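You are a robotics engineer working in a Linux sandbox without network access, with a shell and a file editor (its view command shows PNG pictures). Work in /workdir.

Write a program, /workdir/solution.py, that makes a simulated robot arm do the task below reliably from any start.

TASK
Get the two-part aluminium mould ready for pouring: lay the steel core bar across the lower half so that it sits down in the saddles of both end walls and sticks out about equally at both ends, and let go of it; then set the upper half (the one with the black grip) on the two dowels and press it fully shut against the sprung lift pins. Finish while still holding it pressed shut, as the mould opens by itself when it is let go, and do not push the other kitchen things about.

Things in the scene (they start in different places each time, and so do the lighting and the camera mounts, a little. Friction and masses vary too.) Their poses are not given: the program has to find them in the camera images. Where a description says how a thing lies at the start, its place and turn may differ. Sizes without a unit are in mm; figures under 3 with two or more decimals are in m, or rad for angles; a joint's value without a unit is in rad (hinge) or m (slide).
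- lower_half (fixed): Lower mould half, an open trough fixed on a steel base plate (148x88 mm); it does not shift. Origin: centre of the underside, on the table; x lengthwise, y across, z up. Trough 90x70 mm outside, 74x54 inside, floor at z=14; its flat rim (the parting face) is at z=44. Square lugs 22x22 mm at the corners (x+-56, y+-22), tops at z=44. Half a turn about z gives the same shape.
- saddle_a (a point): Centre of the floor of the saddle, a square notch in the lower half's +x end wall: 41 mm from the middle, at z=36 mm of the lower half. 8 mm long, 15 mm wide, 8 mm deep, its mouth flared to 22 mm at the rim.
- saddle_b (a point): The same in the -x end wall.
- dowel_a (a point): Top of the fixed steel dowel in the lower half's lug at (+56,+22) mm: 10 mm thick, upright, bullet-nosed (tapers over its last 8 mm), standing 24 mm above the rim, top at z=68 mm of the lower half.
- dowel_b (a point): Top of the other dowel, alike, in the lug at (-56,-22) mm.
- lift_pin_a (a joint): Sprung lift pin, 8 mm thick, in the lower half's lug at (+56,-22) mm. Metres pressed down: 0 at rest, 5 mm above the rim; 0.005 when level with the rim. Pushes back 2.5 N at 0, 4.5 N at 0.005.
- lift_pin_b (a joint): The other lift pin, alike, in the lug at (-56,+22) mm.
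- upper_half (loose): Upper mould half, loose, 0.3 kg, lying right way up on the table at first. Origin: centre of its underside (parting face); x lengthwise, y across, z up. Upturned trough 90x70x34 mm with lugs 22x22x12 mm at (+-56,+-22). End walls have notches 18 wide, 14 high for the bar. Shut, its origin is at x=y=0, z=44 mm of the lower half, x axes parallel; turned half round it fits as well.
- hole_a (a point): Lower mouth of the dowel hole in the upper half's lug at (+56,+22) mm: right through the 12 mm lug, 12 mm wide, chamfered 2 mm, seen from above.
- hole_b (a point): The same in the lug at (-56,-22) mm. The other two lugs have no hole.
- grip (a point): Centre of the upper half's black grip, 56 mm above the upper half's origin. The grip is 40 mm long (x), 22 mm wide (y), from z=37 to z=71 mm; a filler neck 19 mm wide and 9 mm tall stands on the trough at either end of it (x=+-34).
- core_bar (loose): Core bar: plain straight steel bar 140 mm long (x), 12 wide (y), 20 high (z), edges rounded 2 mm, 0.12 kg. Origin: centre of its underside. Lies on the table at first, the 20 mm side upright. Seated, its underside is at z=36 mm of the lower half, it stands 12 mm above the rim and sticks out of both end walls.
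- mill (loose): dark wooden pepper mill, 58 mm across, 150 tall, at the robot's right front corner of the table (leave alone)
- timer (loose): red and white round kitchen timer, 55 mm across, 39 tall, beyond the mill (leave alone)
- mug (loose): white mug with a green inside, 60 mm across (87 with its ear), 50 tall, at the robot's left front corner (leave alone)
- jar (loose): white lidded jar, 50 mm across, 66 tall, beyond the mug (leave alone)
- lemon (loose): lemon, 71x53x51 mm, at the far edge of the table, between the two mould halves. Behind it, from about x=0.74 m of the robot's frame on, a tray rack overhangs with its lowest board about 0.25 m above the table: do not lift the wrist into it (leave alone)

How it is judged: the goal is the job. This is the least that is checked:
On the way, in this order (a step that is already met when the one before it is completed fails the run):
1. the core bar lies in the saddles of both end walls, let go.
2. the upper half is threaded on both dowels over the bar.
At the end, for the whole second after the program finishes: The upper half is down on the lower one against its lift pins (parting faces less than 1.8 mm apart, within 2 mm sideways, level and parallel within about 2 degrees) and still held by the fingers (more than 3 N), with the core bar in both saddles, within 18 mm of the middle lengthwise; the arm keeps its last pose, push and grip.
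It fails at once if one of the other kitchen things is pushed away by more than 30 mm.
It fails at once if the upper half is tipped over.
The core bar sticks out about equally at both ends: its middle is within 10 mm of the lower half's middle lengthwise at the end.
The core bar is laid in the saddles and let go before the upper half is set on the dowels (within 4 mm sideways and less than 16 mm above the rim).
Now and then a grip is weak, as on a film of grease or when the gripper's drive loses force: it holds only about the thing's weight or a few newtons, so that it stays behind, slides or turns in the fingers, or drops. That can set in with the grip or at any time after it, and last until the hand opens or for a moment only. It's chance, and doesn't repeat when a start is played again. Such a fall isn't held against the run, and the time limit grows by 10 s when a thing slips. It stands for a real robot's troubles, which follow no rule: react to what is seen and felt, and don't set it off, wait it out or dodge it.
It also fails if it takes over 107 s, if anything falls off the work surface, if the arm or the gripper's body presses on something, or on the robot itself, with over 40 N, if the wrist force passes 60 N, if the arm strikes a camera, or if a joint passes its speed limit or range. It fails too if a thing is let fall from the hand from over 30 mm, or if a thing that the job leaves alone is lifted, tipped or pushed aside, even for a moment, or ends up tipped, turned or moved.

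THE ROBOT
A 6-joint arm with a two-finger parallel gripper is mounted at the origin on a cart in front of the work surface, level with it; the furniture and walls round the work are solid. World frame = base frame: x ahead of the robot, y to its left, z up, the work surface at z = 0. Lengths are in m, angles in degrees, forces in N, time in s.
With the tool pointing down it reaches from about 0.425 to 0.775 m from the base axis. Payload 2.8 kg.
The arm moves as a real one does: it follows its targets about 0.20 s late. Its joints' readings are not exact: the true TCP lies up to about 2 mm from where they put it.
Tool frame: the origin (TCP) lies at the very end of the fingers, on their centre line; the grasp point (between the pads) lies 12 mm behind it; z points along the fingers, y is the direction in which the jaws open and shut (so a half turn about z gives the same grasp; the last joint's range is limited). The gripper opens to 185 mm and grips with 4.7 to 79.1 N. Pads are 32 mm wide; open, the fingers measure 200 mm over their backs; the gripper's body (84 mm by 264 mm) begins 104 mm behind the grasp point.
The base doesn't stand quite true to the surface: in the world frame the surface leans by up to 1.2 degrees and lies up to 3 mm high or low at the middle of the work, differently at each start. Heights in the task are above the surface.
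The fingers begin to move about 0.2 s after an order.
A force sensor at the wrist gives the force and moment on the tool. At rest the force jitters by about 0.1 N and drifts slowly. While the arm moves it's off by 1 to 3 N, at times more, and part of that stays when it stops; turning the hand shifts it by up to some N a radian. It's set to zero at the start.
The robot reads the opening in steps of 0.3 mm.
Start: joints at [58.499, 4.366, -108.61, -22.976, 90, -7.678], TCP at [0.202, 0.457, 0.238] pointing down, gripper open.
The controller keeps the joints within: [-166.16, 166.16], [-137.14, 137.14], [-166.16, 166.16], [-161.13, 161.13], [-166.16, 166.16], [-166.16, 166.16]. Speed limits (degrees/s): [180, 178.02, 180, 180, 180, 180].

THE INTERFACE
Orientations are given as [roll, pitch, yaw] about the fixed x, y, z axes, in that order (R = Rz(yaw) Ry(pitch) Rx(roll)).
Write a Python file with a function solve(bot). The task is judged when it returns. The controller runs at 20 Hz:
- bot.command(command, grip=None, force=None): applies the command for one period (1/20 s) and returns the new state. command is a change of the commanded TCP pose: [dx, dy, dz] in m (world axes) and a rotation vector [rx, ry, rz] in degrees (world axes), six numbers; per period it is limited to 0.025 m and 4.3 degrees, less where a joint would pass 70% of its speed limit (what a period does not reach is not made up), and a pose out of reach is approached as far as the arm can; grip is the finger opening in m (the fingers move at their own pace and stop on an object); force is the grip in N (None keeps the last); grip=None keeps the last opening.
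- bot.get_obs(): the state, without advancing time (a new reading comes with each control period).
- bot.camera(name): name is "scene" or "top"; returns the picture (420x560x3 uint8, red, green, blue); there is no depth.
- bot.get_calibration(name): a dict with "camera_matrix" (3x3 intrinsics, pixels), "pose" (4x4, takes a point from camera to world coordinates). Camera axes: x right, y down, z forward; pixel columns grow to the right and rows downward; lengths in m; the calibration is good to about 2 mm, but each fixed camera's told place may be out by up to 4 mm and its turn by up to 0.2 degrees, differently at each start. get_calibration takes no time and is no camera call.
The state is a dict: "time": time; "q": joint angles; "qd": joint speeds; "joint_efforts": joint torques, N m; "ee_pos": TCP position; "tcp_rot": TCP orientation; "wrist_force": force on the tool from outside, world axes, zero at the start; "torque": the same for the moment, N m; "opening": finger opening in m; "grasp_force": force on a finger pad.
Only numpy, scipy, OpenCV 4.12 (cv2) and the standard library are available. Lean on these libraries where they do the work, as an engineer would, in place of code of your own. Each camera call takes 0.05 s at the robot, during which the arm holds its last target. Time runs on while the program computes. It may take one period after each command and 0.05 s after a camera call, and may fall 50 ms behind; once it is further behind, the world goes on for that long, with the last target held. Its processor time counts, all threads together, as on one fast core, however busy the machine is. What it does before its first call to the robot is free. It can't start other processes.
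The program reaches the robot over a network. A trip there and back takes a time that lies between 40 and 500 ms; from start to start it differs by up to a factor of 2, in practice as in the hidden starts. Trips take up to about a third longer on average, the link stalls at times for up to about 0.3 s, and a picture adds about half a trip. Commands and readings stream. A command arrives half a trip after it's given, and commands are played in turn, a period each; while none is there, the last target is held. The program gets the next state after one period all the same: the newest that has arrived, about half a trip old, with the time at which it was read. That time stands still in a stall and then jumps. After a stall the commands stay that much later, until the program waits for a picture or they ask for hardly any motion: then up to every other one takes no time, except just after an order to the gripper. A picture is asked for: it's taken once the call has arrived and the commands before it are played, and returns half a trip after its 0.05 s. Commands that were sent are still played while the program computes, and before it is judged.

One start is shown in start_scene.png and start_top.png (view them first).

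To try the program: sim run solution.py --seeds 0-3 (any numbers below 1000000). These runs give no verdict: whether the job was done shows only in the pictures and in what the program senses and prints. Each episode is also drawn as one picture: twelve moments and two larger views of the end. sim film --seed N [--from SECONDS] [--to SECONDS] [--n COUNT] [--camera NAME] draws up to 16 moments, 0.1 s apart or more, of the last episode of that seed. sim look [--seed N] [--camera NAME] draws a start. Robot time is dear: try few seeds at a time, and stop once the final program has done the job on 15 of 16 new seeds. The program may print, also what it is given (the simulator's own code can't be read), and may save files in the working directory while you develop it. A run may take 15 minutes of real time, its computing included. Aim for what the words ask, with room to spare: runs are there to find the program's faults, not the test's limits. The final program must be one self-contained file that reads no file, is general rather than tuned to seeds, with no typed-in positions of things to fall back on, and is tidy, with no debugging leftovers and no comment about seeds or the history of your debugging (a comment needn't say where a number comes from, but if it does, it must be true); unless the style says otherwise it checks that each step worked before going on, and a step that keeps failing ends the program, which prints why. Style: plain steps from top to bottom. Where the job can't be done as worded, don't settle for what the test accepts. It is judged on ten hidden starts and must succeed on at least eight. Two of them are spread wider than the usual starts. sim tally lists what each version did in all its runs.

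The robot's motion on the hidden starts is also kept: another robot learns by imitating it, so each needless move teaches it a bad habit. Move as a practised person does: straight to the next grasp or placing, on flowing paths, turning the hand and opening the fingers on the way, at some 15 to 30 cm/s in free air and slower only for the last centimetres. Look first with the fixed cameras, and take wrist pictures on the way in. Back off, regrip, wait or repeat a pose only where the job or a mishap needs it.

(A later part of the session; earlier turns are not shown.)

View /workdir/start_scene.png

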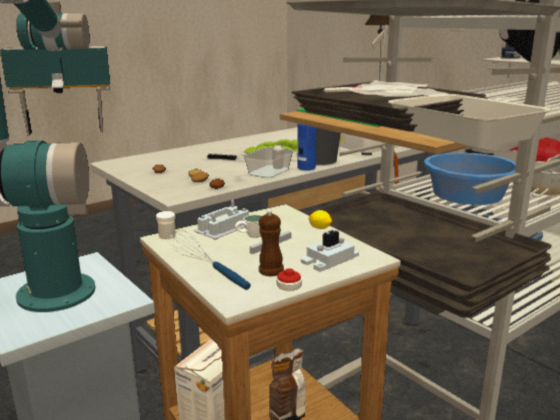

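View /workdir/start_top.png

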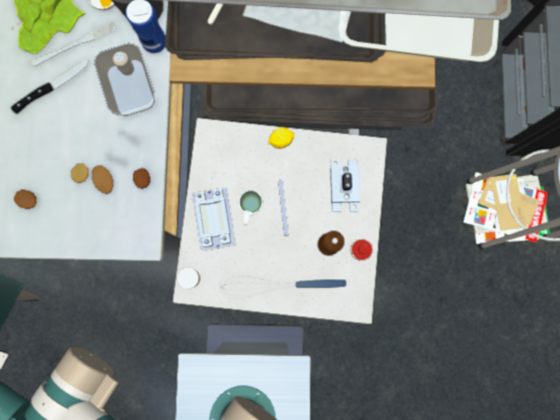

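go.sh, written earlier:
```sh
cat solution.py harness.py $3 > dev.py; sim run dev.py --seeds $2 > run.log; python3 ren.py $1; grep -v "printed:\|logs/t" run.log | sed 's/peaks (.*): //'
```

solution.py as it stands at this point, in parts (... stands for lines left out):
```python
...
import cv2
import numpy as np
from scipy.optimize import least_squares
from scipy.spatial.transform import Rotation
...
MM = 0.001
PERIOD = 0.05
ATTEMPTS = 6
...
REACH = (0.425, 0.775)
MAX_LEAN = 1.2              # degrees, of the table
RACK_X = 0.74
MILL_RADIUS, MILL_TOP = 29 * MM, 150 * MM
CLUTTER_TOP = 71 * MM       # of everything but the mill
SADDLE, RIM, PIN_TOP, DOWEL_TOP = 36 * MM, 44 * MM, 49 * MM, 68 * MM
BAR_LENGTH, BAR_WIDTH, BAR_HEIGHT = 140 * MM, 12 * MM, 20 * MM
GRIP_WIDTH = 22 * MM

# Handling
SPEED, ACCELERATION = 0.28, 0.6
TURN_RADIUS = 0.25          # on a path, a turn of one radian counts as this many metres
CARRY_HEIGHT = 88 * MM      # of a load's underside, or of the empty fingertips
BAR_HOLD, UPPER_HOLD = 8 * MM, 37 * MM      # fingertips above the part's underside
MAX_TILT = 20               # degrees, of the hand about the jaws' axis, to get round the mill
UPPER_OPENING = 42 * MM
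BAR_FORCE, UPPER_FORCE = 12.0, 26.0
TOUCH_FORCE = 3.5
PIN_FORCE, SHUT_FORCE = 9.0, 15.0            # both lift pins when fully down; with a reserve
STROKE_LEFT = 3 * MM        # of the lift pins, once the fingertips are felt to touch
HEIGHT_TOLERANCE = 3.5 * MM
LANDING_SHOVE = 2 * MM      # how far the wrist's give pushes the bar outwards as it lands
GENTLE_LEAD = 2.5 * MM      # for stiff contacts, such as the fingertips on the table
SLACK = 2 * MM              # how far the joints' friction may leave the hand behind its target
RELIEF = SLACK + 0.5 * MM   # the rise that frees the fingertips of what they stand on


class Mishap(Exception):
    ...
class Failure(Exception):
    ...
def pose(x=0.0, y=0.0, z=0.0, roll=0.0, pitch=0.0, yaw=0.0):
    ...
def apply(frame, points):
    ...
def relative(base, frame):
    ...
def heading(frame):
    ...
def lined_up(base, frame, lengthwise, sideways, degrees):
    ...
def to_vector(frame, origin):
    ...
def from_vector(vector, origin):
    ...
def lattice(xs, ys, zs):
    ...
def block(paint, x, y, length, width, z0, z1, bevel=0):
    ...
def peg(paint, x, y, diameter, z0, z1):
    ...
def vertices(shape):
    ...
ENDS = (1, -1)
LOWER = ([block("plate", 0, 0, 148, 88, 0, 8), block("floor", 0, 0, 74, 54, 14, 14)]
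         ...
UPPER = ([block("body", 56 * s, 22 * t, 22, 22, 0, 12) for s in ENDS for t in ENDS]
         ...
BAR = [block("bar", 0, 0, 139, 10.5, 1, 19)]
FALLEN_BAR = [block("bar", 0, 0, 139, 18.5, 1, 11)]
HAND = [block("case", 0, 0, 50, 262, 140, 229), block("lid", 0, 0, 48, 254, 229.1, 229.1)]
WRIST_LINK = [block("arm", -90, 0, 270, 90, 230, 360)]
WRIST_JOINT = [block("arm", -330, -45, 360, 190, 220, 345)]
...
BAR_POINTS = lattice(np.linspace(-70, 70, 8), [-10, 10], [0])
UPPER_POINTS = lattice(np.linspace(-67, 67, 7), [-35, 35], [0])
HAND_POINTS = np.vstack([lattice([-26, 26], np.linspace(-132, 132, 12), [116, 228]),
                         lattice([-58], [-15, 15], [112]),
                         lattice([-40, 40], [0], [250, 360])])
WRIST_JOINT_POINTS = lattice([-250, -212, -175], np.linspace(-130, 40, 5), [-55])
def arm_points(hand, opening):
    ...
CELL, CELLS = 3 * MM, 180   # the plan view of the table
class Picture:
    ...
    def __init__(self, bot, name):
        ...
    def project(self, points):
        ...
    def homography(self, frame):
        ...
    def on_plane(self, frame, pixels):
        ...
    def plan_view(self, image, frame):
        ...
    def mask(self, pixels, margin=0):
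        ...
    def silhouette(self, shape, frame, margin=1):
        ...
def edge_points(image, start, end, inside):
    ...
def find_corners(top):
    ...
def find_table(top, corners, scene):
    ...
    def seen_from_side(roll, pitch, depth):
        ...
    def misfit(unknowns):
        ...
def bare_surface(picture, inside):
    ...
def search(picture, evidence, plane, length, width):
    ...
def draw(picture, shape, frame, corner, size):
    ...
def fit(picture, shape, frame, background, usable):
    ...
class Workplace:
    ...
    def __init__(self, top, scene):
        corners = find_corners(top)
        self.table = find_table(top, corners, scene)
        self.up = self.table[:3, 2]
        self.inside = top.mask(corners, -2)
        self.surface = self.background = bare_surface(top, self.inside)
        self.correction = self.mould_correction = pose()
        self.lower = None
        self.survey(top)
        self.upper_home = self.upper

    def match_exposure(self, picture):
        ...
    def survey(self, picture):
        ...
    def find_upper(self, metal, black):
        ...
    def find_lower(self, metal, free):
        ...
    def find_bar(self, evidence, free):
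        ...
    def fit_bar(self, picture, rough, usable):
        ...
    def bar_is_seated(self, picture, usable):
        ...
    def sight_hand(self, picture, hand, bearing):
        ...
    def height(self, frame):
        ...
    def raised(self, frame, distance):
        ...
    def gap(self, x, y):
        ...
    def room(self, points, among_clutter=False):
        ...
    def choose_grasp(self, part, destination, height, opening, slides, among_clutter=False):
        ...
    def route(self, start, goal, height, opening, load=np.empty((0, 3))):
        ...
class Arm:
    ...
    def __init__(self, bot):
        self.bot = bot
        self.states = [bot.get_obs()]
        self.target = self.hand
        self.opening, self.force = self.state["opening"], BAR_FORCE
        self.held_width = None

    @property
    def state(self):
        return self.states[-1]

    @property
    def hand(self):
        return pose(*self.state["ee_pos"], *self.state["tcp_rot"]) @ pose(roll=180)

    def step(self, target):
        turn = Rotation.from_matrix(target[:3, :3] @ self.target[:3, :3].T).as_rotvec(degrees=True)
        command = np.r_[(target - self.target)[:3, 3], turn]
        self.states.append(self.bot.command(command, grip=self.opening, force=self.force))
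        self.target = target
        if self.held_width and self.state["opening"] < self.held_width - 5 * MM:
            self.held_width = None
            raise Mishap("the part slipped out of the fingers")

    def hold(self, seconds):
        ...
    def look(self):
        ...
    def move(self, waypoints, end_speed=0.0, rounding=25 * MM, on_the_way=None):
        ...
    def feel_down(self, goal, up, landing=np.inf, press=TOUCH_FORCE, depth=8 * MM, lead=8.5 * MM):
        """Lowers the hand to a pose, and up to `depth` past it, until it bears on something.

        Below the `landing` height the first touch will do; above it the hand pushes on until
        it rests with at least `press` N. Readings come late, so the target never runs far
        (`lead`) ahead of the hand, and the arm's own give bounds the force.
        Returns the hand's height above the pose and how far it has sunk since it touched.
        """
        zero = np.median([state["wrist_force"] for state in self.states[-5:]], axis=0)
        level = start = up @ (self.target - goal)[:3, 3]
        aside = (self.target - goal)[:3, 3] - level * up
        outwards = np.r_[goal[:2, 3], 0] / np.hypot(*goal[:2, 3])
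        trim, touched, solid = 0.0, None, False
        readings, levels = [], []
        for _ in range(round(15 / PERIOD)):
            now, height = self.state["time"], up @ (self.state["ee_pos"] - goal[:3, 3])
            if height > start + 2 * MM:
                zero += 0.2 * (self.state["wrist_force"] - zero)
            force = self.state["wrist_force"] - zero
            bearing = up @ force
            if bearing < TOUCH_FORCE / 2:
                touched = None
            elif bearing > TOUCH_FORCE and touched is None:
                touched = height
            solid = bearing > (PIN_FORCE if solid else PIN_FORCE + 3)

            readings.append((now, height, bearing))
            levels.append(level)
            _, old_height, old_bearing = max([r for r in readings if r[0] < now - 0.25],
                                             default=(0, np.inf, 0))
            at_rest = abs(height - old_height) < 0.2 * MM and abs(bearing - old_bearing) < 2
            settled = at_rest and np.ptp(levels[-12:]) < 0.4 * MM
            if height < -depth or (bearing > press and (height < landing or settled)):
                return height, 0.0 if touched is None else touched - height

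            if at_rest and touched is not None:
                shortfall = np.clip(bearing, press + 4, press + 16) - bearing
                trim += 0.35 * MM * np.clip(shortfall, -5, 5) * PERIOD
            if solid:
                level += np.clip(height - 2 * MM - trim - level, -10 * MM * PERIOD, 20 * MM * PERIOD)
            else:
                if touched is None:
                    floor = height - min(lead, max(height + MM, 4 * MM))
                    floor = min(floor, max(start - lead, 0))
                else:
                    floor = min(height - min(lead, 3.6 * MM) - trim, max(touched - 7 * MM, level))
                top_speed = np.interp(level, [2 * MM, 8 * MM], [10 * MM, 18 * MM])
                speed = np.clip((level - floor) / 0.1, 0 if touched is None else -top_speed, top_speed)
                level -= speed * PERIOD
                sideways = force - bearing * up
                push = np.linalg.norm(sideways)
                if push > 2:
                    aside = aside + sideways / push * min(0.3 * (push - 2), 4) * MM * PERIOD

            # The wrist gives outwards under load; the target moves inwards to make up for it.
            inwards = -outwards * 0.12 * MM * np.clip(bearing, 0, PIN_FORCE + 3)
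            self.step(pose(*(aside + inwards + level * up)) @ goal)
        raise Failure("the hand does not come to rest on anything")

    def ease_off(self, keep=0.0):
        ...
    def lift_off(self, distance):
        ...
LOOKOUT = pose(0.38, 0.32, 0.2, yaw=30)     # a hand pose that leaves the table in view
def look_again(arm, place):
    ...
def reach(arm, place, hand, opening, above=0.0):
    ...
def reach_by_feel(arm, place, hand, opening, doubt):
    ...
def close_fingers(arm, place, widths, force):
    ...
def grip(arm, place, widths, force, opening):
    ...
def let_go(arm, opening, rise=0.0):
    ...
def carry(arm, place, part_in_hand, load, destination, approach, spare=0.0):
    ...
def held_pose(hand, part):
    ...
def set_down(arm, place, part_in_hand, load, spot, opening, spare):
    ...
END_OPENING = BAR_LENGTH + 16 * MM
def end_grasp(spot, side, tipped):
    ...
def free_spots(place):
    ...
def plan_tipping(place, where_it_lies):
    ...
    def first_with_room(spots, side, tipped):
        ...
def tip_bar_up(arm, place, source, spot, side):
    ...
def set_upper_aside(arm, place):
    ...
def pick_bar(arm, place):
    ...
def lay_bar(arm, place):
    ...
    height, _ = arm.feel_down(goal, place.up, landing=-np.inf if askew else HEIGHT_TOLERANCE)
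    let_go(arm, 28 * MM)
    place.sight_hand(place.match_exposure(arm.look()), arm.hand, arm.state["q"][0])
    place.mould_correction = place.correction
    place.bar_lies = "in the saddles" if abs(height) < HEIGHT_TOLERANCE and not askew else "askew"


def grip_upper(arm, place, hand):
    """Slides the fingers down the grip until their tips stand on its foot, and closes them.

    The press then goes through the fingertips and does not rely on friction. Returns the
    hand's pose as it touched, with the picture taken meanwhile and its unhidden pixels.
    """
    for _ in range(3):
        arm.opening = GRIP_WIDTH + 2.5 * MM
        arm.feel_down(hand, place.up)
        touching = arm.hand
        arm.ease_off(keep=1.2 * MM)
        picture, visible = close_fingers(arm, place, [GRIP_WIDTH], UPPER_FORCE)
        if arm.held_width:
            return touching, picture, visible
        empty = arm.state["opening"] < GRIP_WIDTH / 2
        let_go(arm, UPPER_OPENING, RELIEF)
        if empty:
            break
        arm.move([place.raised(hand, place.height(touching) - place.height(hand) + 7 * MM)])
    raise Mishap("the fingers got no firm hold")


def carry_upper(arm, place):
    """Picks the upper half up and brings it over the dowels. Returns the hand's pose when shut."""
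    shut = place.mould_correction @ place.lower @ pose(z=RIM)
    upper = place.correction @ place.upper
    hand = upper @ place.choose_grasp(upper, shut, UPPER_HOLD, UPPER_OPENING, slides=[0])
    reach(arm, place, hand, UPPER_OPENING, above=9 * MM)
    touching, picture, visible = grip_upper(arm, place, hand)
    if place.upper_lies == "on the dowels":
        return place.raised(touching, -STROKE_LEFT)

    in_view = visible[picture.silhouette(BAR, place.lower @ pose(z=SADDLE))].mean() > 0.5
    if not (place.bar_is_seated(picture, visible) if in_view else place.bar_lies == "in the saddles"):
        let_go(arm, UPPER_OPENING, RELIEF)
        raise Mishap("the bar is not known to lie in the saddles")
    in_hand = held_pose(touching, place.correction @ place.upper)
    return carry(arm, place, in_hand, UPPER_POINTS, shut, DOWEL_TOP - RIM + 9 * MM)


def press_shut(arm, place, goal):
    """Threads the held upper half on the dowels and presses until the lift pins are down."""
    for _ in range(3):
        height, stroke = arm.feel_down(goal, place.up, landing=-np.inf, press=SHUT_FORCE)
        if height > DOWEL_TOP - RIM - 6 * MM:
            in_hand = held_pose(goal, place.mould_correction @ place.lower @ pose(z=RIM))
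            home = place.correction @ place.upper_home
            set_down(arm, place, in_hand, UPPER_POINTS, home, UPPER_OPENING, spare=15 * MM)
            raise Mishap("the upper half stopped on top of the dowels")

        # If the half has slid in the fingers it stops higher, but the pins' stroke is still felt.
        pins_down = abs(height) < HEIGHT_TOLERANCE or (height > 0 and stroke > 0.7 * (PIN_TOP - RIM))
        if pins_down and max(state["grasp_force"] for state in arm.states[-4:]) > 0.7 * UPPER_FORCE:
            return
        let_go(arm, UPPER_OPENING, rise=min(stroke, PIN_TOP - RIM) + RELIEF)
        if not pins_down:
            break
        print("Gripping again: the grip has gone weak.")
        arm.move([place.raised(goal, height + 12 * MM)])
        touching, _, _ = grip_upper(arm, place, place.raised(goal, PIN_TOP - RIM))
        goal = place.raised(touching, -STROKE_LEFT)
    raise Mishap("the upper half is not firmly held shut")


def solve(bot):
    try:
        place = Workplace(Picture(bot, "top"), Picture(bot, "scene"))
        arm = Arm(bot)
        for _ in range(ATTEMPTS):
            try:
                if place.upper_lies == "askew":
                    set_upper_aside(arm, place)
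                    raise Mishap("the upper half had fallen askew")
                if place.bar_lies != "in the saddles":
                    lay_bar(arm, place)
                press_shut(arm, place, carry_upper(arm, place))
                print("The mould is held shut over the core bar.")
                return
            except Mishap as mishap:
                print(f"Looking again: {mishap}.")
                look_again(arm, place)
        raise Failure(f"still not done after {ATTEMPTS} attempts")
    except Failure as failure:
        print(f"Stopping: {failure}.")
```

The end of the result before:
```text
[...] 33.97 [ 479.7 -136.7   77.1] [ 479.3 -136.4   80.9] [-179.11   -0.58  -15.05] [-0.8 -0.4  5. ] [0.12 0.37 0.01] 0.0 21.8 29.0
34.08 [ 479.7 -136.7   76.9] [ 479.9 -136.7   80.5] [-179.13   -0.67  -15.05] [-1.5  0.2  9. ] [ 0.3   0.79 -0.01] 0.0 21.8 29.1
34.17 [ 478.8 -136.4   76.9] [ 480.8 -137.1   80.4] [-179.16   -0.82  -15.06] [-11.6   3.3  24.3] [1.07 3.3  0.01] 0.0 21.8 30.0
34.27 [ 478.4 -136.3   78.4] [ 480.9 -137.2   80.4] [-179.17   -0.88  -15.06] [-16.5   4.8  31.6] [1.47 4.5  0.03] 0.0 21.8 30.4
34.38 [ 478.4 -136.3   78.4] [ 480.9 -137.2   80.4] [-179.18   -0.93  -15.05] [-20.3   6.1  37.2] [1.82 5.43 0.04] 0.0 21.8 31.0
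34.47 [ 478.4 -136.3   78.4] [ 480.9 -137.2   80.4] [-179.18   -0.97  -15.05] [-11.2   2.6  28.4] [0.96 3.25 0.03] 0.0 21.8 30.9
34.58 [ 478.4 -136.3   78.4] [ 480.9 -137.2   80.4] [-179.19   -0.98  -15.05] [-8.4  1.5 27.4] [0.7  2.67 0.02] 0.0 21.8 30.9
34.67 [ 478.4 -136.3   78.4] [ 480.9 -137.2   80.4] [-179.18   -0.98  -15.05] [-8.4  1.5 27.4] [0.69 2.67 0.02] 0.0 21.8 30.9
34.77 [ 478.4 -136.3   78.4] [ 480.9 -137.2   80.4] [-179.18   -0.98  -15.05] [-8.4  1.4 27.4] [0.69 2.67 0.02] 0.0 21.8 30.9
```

```bash
cd /workdir && cat > e.py <<'EOF'
exec(open('ed.py').read())
rep('''STROKE_LEFT = 3 * MM        # of the lift pins, once the fingertips are felt to touch
''','')
rep('''UPPER_OPENING = 42 * MM
''','''UPPER_OPENING = 42 * MM
SNUG_OPENING = GRIP_WIDTH + 2.5 * MM        # puts the fingertips over the foot of the grip
''')
rep('''        self.lower = None
''','''        self.foot_offset = 0.0      # how much higher than expected the grip's foot was felt
        self.lower = None
''')
rep('''        self.held_width = None

    @property
    def state''','''        self.held_width = None
        self.free_force = np.zeros(3)       # the wrist's reading while nothing is touched

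    @property
    def state''')
rep('''    def step(self, target):''','''    @property
    def contact_force(self):
        return self.state["wrist_force"] - self.free_force

    def step(self, target):''')
rep('''        zero = np.median([state["wrist_force"] for state in self.states[-5:]], axis=0)
''','''        self.free_force = np.median([state["wrist_force"] for state in self.states[-5:]], axis=0)
''')
rep('''                zero += 0.2 * (self.state["wrist_force"] - zero)
            force = self.state["wrist_force"] - zero
            bearing = up @ force
''','''                self.free_force += 0.2 * self.contact_force
            bearing = up @ self.contact_force
''')
rep('sideways = force - bearing * up','sideways = self.contact_force - bearing * up')
between('def grip_upper','def solve','''def grip_upper(arm, place, hand):
    """Slides the fingers down the grip until their tips stand on its foot, and closes them.

    The press then goes through the fingertips and does not rely on friction. Returns the
    hand's pose as it touched, with the picture taken meanwhile and its unhidden pixels.
    """
    for _ in range(3):
        arm.opening = SNUG_OPENING
        place.foot_offset, _ = arm.feel_down(hand, place.up)
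        touching = arm.hand
        arm.ease_off(keep=1.2 * MM)
        picture, visible = close_fingers(arm, place, [GRIP_WIDTH], UPPER_FORCE)
        if arm.held_width:
            return touching, picture, visible
        empty = arm.state["opening"] < GRIP_WIDTH / 2
        let_go(arm, UPPER_OPENING, RELIEF)
        if empty:
            break
        arm.move([place.raised(hand, place.foot_offset + 7 * MM)])
        arm.hold(0.5)
    raise Mishap("the fingers got no firm hold")


def fetch_upper(arm, place):
    """Brings the hand and the upper half over the dowels. Returns the hand's pose when shut."""
    shut = place.mould_correction @ place.lower @ pose(z=RIM)
    if place.upper_lies == "on the dowels":
        grasp = place.choose_grasp(shut, shut, UPPER_HOLD + place.foot_offset, UPPER_OPENING, [0])
        reach(arm, place, shut @ grasp, UPPER_OPENING, above=PIN_TOP - RIM + 9 * MM)
        return shut @ grasp

    upper = place.correction @ place.upper
    hand = upper @ place.choose_grasp(upper, shut, UPPER_HOLD, UPPER_OPENING, slides=[0])
    reach(arm, place, hand, UPPER_OPENING, above=9 * MM)
    touching, picture, visible = grip_upper(arm, place, hand)
    in_view = visible[picture.silhouette(BAR, place.lower @ pose(z=SADDLE))].mean() > 0.5
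    if not (place.bar_is_seated(picture, visible) if in_view else place.bar_lies == "in the saddles"):
        let_go(arm, UPPER_OPENING, RELIEF)
        raise Mishap("the bar is not known to lie in the saddles")
    in_hand = held_pose(touching, place.correction @ place.upper)
    return carry(arm, place, in_hand, UPPER_POINTS, shut, DOWEL_TOP - RIM + 9 * MM)


def press_shut(arm, place, goal):
    """Presses the upper half down the dowels until the lift pins are down, and holds it there.

    If it already rests on the pins, the fingertips press it down first and grip it then.
    """
    for _ in range(3):
        if not arm.held_width:
            arm.opening = SNUG_OPENING
        height, stroke = arm.feel_down(goal, place.up, landing=-np.inf, press=SHUT_FORCE)
        if arm.held_width and height > DOWEL_TOP - RIM - 6 * MM:
            in_hand = held_pose(goal, place.mould_correction @ place.lower @ pose(z=RIM))
            home = place.correction @ place.upper_home
            set_down(arm, place, in_hand, UPPER_POINTS, home, UPPER_OPENING, spare=15 * MM)
            raise Mishap("the upper half stopped on top of the dowels")

        # If the half has slid in the fingers it stops higher, but the pins' stroke is still felt.
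        pins_down = abs(height) < HEIGHT_TOLERANCE or (height > 0 and stroke > 0.7 * (PIN_TOP - RIM))
        if pins_down and not arm.held_width:
            close_fingers(arm, place, [GRIP_WIDTH], UPPER_FORCE)
        firm = max(state["grasp_force"] for state in arm.states[-4:]) > 0.7 * UPPER_FORCE
        if pins_down and arm.held_width and firm and place.up @ arm.contact_force > PIN_FORCE + 2:
            return
        let_go(arm, UPPER_OPENING, rise=PIN_TOP - RIM + RELIEF)
        if not pins_down:
            break
        print("Gripping again: the hold is weak.")
        arm.move([place.raised(goal, height + 12 * MM)])
        arm.hold(0.5)
    raise Mishap("the upper half is not firmly held shut")


''')
rep('carry_upper(arm, place))','fetch_upper(arm, place))')
save()
EOF
python3 e.py && sh go.sh h 18-19 i4.py
```

```text
seed 18: ran (27.87 s, 0.89 s of it while the program computed)
  {'wrist_N': 21.97, 'joint_speed': 0.24}
      survey: upper on the table [0.506 0.068] 21 bar upright [ 0.526 -0.032] 25
      hand [0.9 4.4] -0.09 m0.99 at [ 0.53 -0.03]
      feel t=7.4..8.8 h=0.2 stroke=0.0 Fend [-0.5  0.9  3. ] maxlat 1.3 off [ 0.4 -0. ] grip 12.0
      hand [0.9 4.9] -0.09 m1.00 at [ 0.62 -0.22]
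      feel t=11.8..12.7 h=1.5 stroke=0.0 Fend [-1.7 -1.2  2.6] maxlat 2.0 off [0.3 0. ] grip 2.1
      hand [0.8 4.1] -0.11 m0.99 at [0.51 0.06]
      fit bar [-0.8  1. ] -0.3 m0.72
      fit fallen [0.2 2.1] -0.5 m0.49
    Looking again: the part slipped out of the fingers.
      fit upper [4.1 0.4] 0.5 m0.98
      fit bar [-0.8  1. ] -0.3 m0.91
      fit fallen [0.2 2.2] -0.4 m0.63
      survey: upper on the table [0.502 0.068] 20 bar in the saddles [ 0.617 -0.216] -14
      feel t=18.4..19.4 h=1.6 stroke=0.0 Fend [-3.   1.   5.5] maxlat 3.1 off [ 0.2 -0.1] grip 3.0
      hand [0.9 4. ] -0.11 m0.99 at [0.5  0.06]
      fit bar [-0.8  1. ] -0.3 m0.72
      fit fallen [0.2 2.2] -0.4 m0.49
      feel t=22.4..25.9 h=0.3 stroke=4.6 Fend [-1.7  1.7 20.7] maxlat 4.4 off [ 0.5 -0.2] grip 38.4
    The mould is held shut over the core bar.
      end force [ 0.9  2.6 17.4] -> [ 0.8  2.6 17.4] grip 38.4
seed 19: ran (32.17 s, 0.91 s of it while the program computed)
  {'wrist_N': 29.02, 'joint_speed': 0.25}
      survey: upper on the table [0.652 0.075] 2 bar upright [ 0.479 -0.015] 8
      hand [1.4 5.3] -0.05 m0.99 at [ 0.48 -0.02]
    Looking again: the part slipped out of the fingers.
      fit upper [3.1 1.4] -2.7 m0.98
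      fit bar [ 5.2 -0.2] -0.6 m-339.43
      fit bar [-1.7 -1.4] -2.2 m0.89
      fit fallen [-1.7 -2.3] -2.0 m0.85
      survey: upper on the table [0.652 0.075] 2 bar upright [ 0.477 -0.009] 8
      hand [1.4 5.2] -0.05 m0.99 at [ 0.48 -0.01]
      feel t=13.6..14.9 h=0.2 stroke=0.0 Fend [-0.3  0.7  3.1] maxlat 1.0 off [0.3 0. ] grip 12.0
      hand [1.8 5.6] 0.01 m0.99 at [ 0.48 -0.14]
      feel t=17.7..19.0 h=-0.7 stroke=0.0 Fend [-1.4 -0.3  4.3] maxlat 1.4 off [0.4 0.1] grip 2.1
      hand [0.8 5.6] 0.03 m0.99 at [0.65 0.07]
      fit bar [0.1 1.1] -0.2 m0.92
      fit fallen [0.7 0.1] -0.3 m0.69
      feel t=21.8..25.2 h=0.8 stroke=4.9 Fend [-1.8  1.5 23.7] maxlat 3.8 off [ 1.1 -0.3] grip 12.0
    Gripping again: the hold is weak.
      feel t=27.1..29.4 h=0.3 stroke=2.6 Fend [-9.   1.8 26.5] maxlat 10.7 off [ 1.1 -0.2] grip 13.0
      hand [1.6 5.6] 0.02 m0.99 at [ 0.48 -0.14]
    The mould is held shut over the core bar.
      end force [-8.5  0.8 26.2] -> [ 1.8 -0.2 23.1] grip 81.5
seed 18 drawn, picture: /workdir/pics/film_74_18.png
seed 19 drawn, picture: /workdir/pics/film_74_19.png
2 run
```

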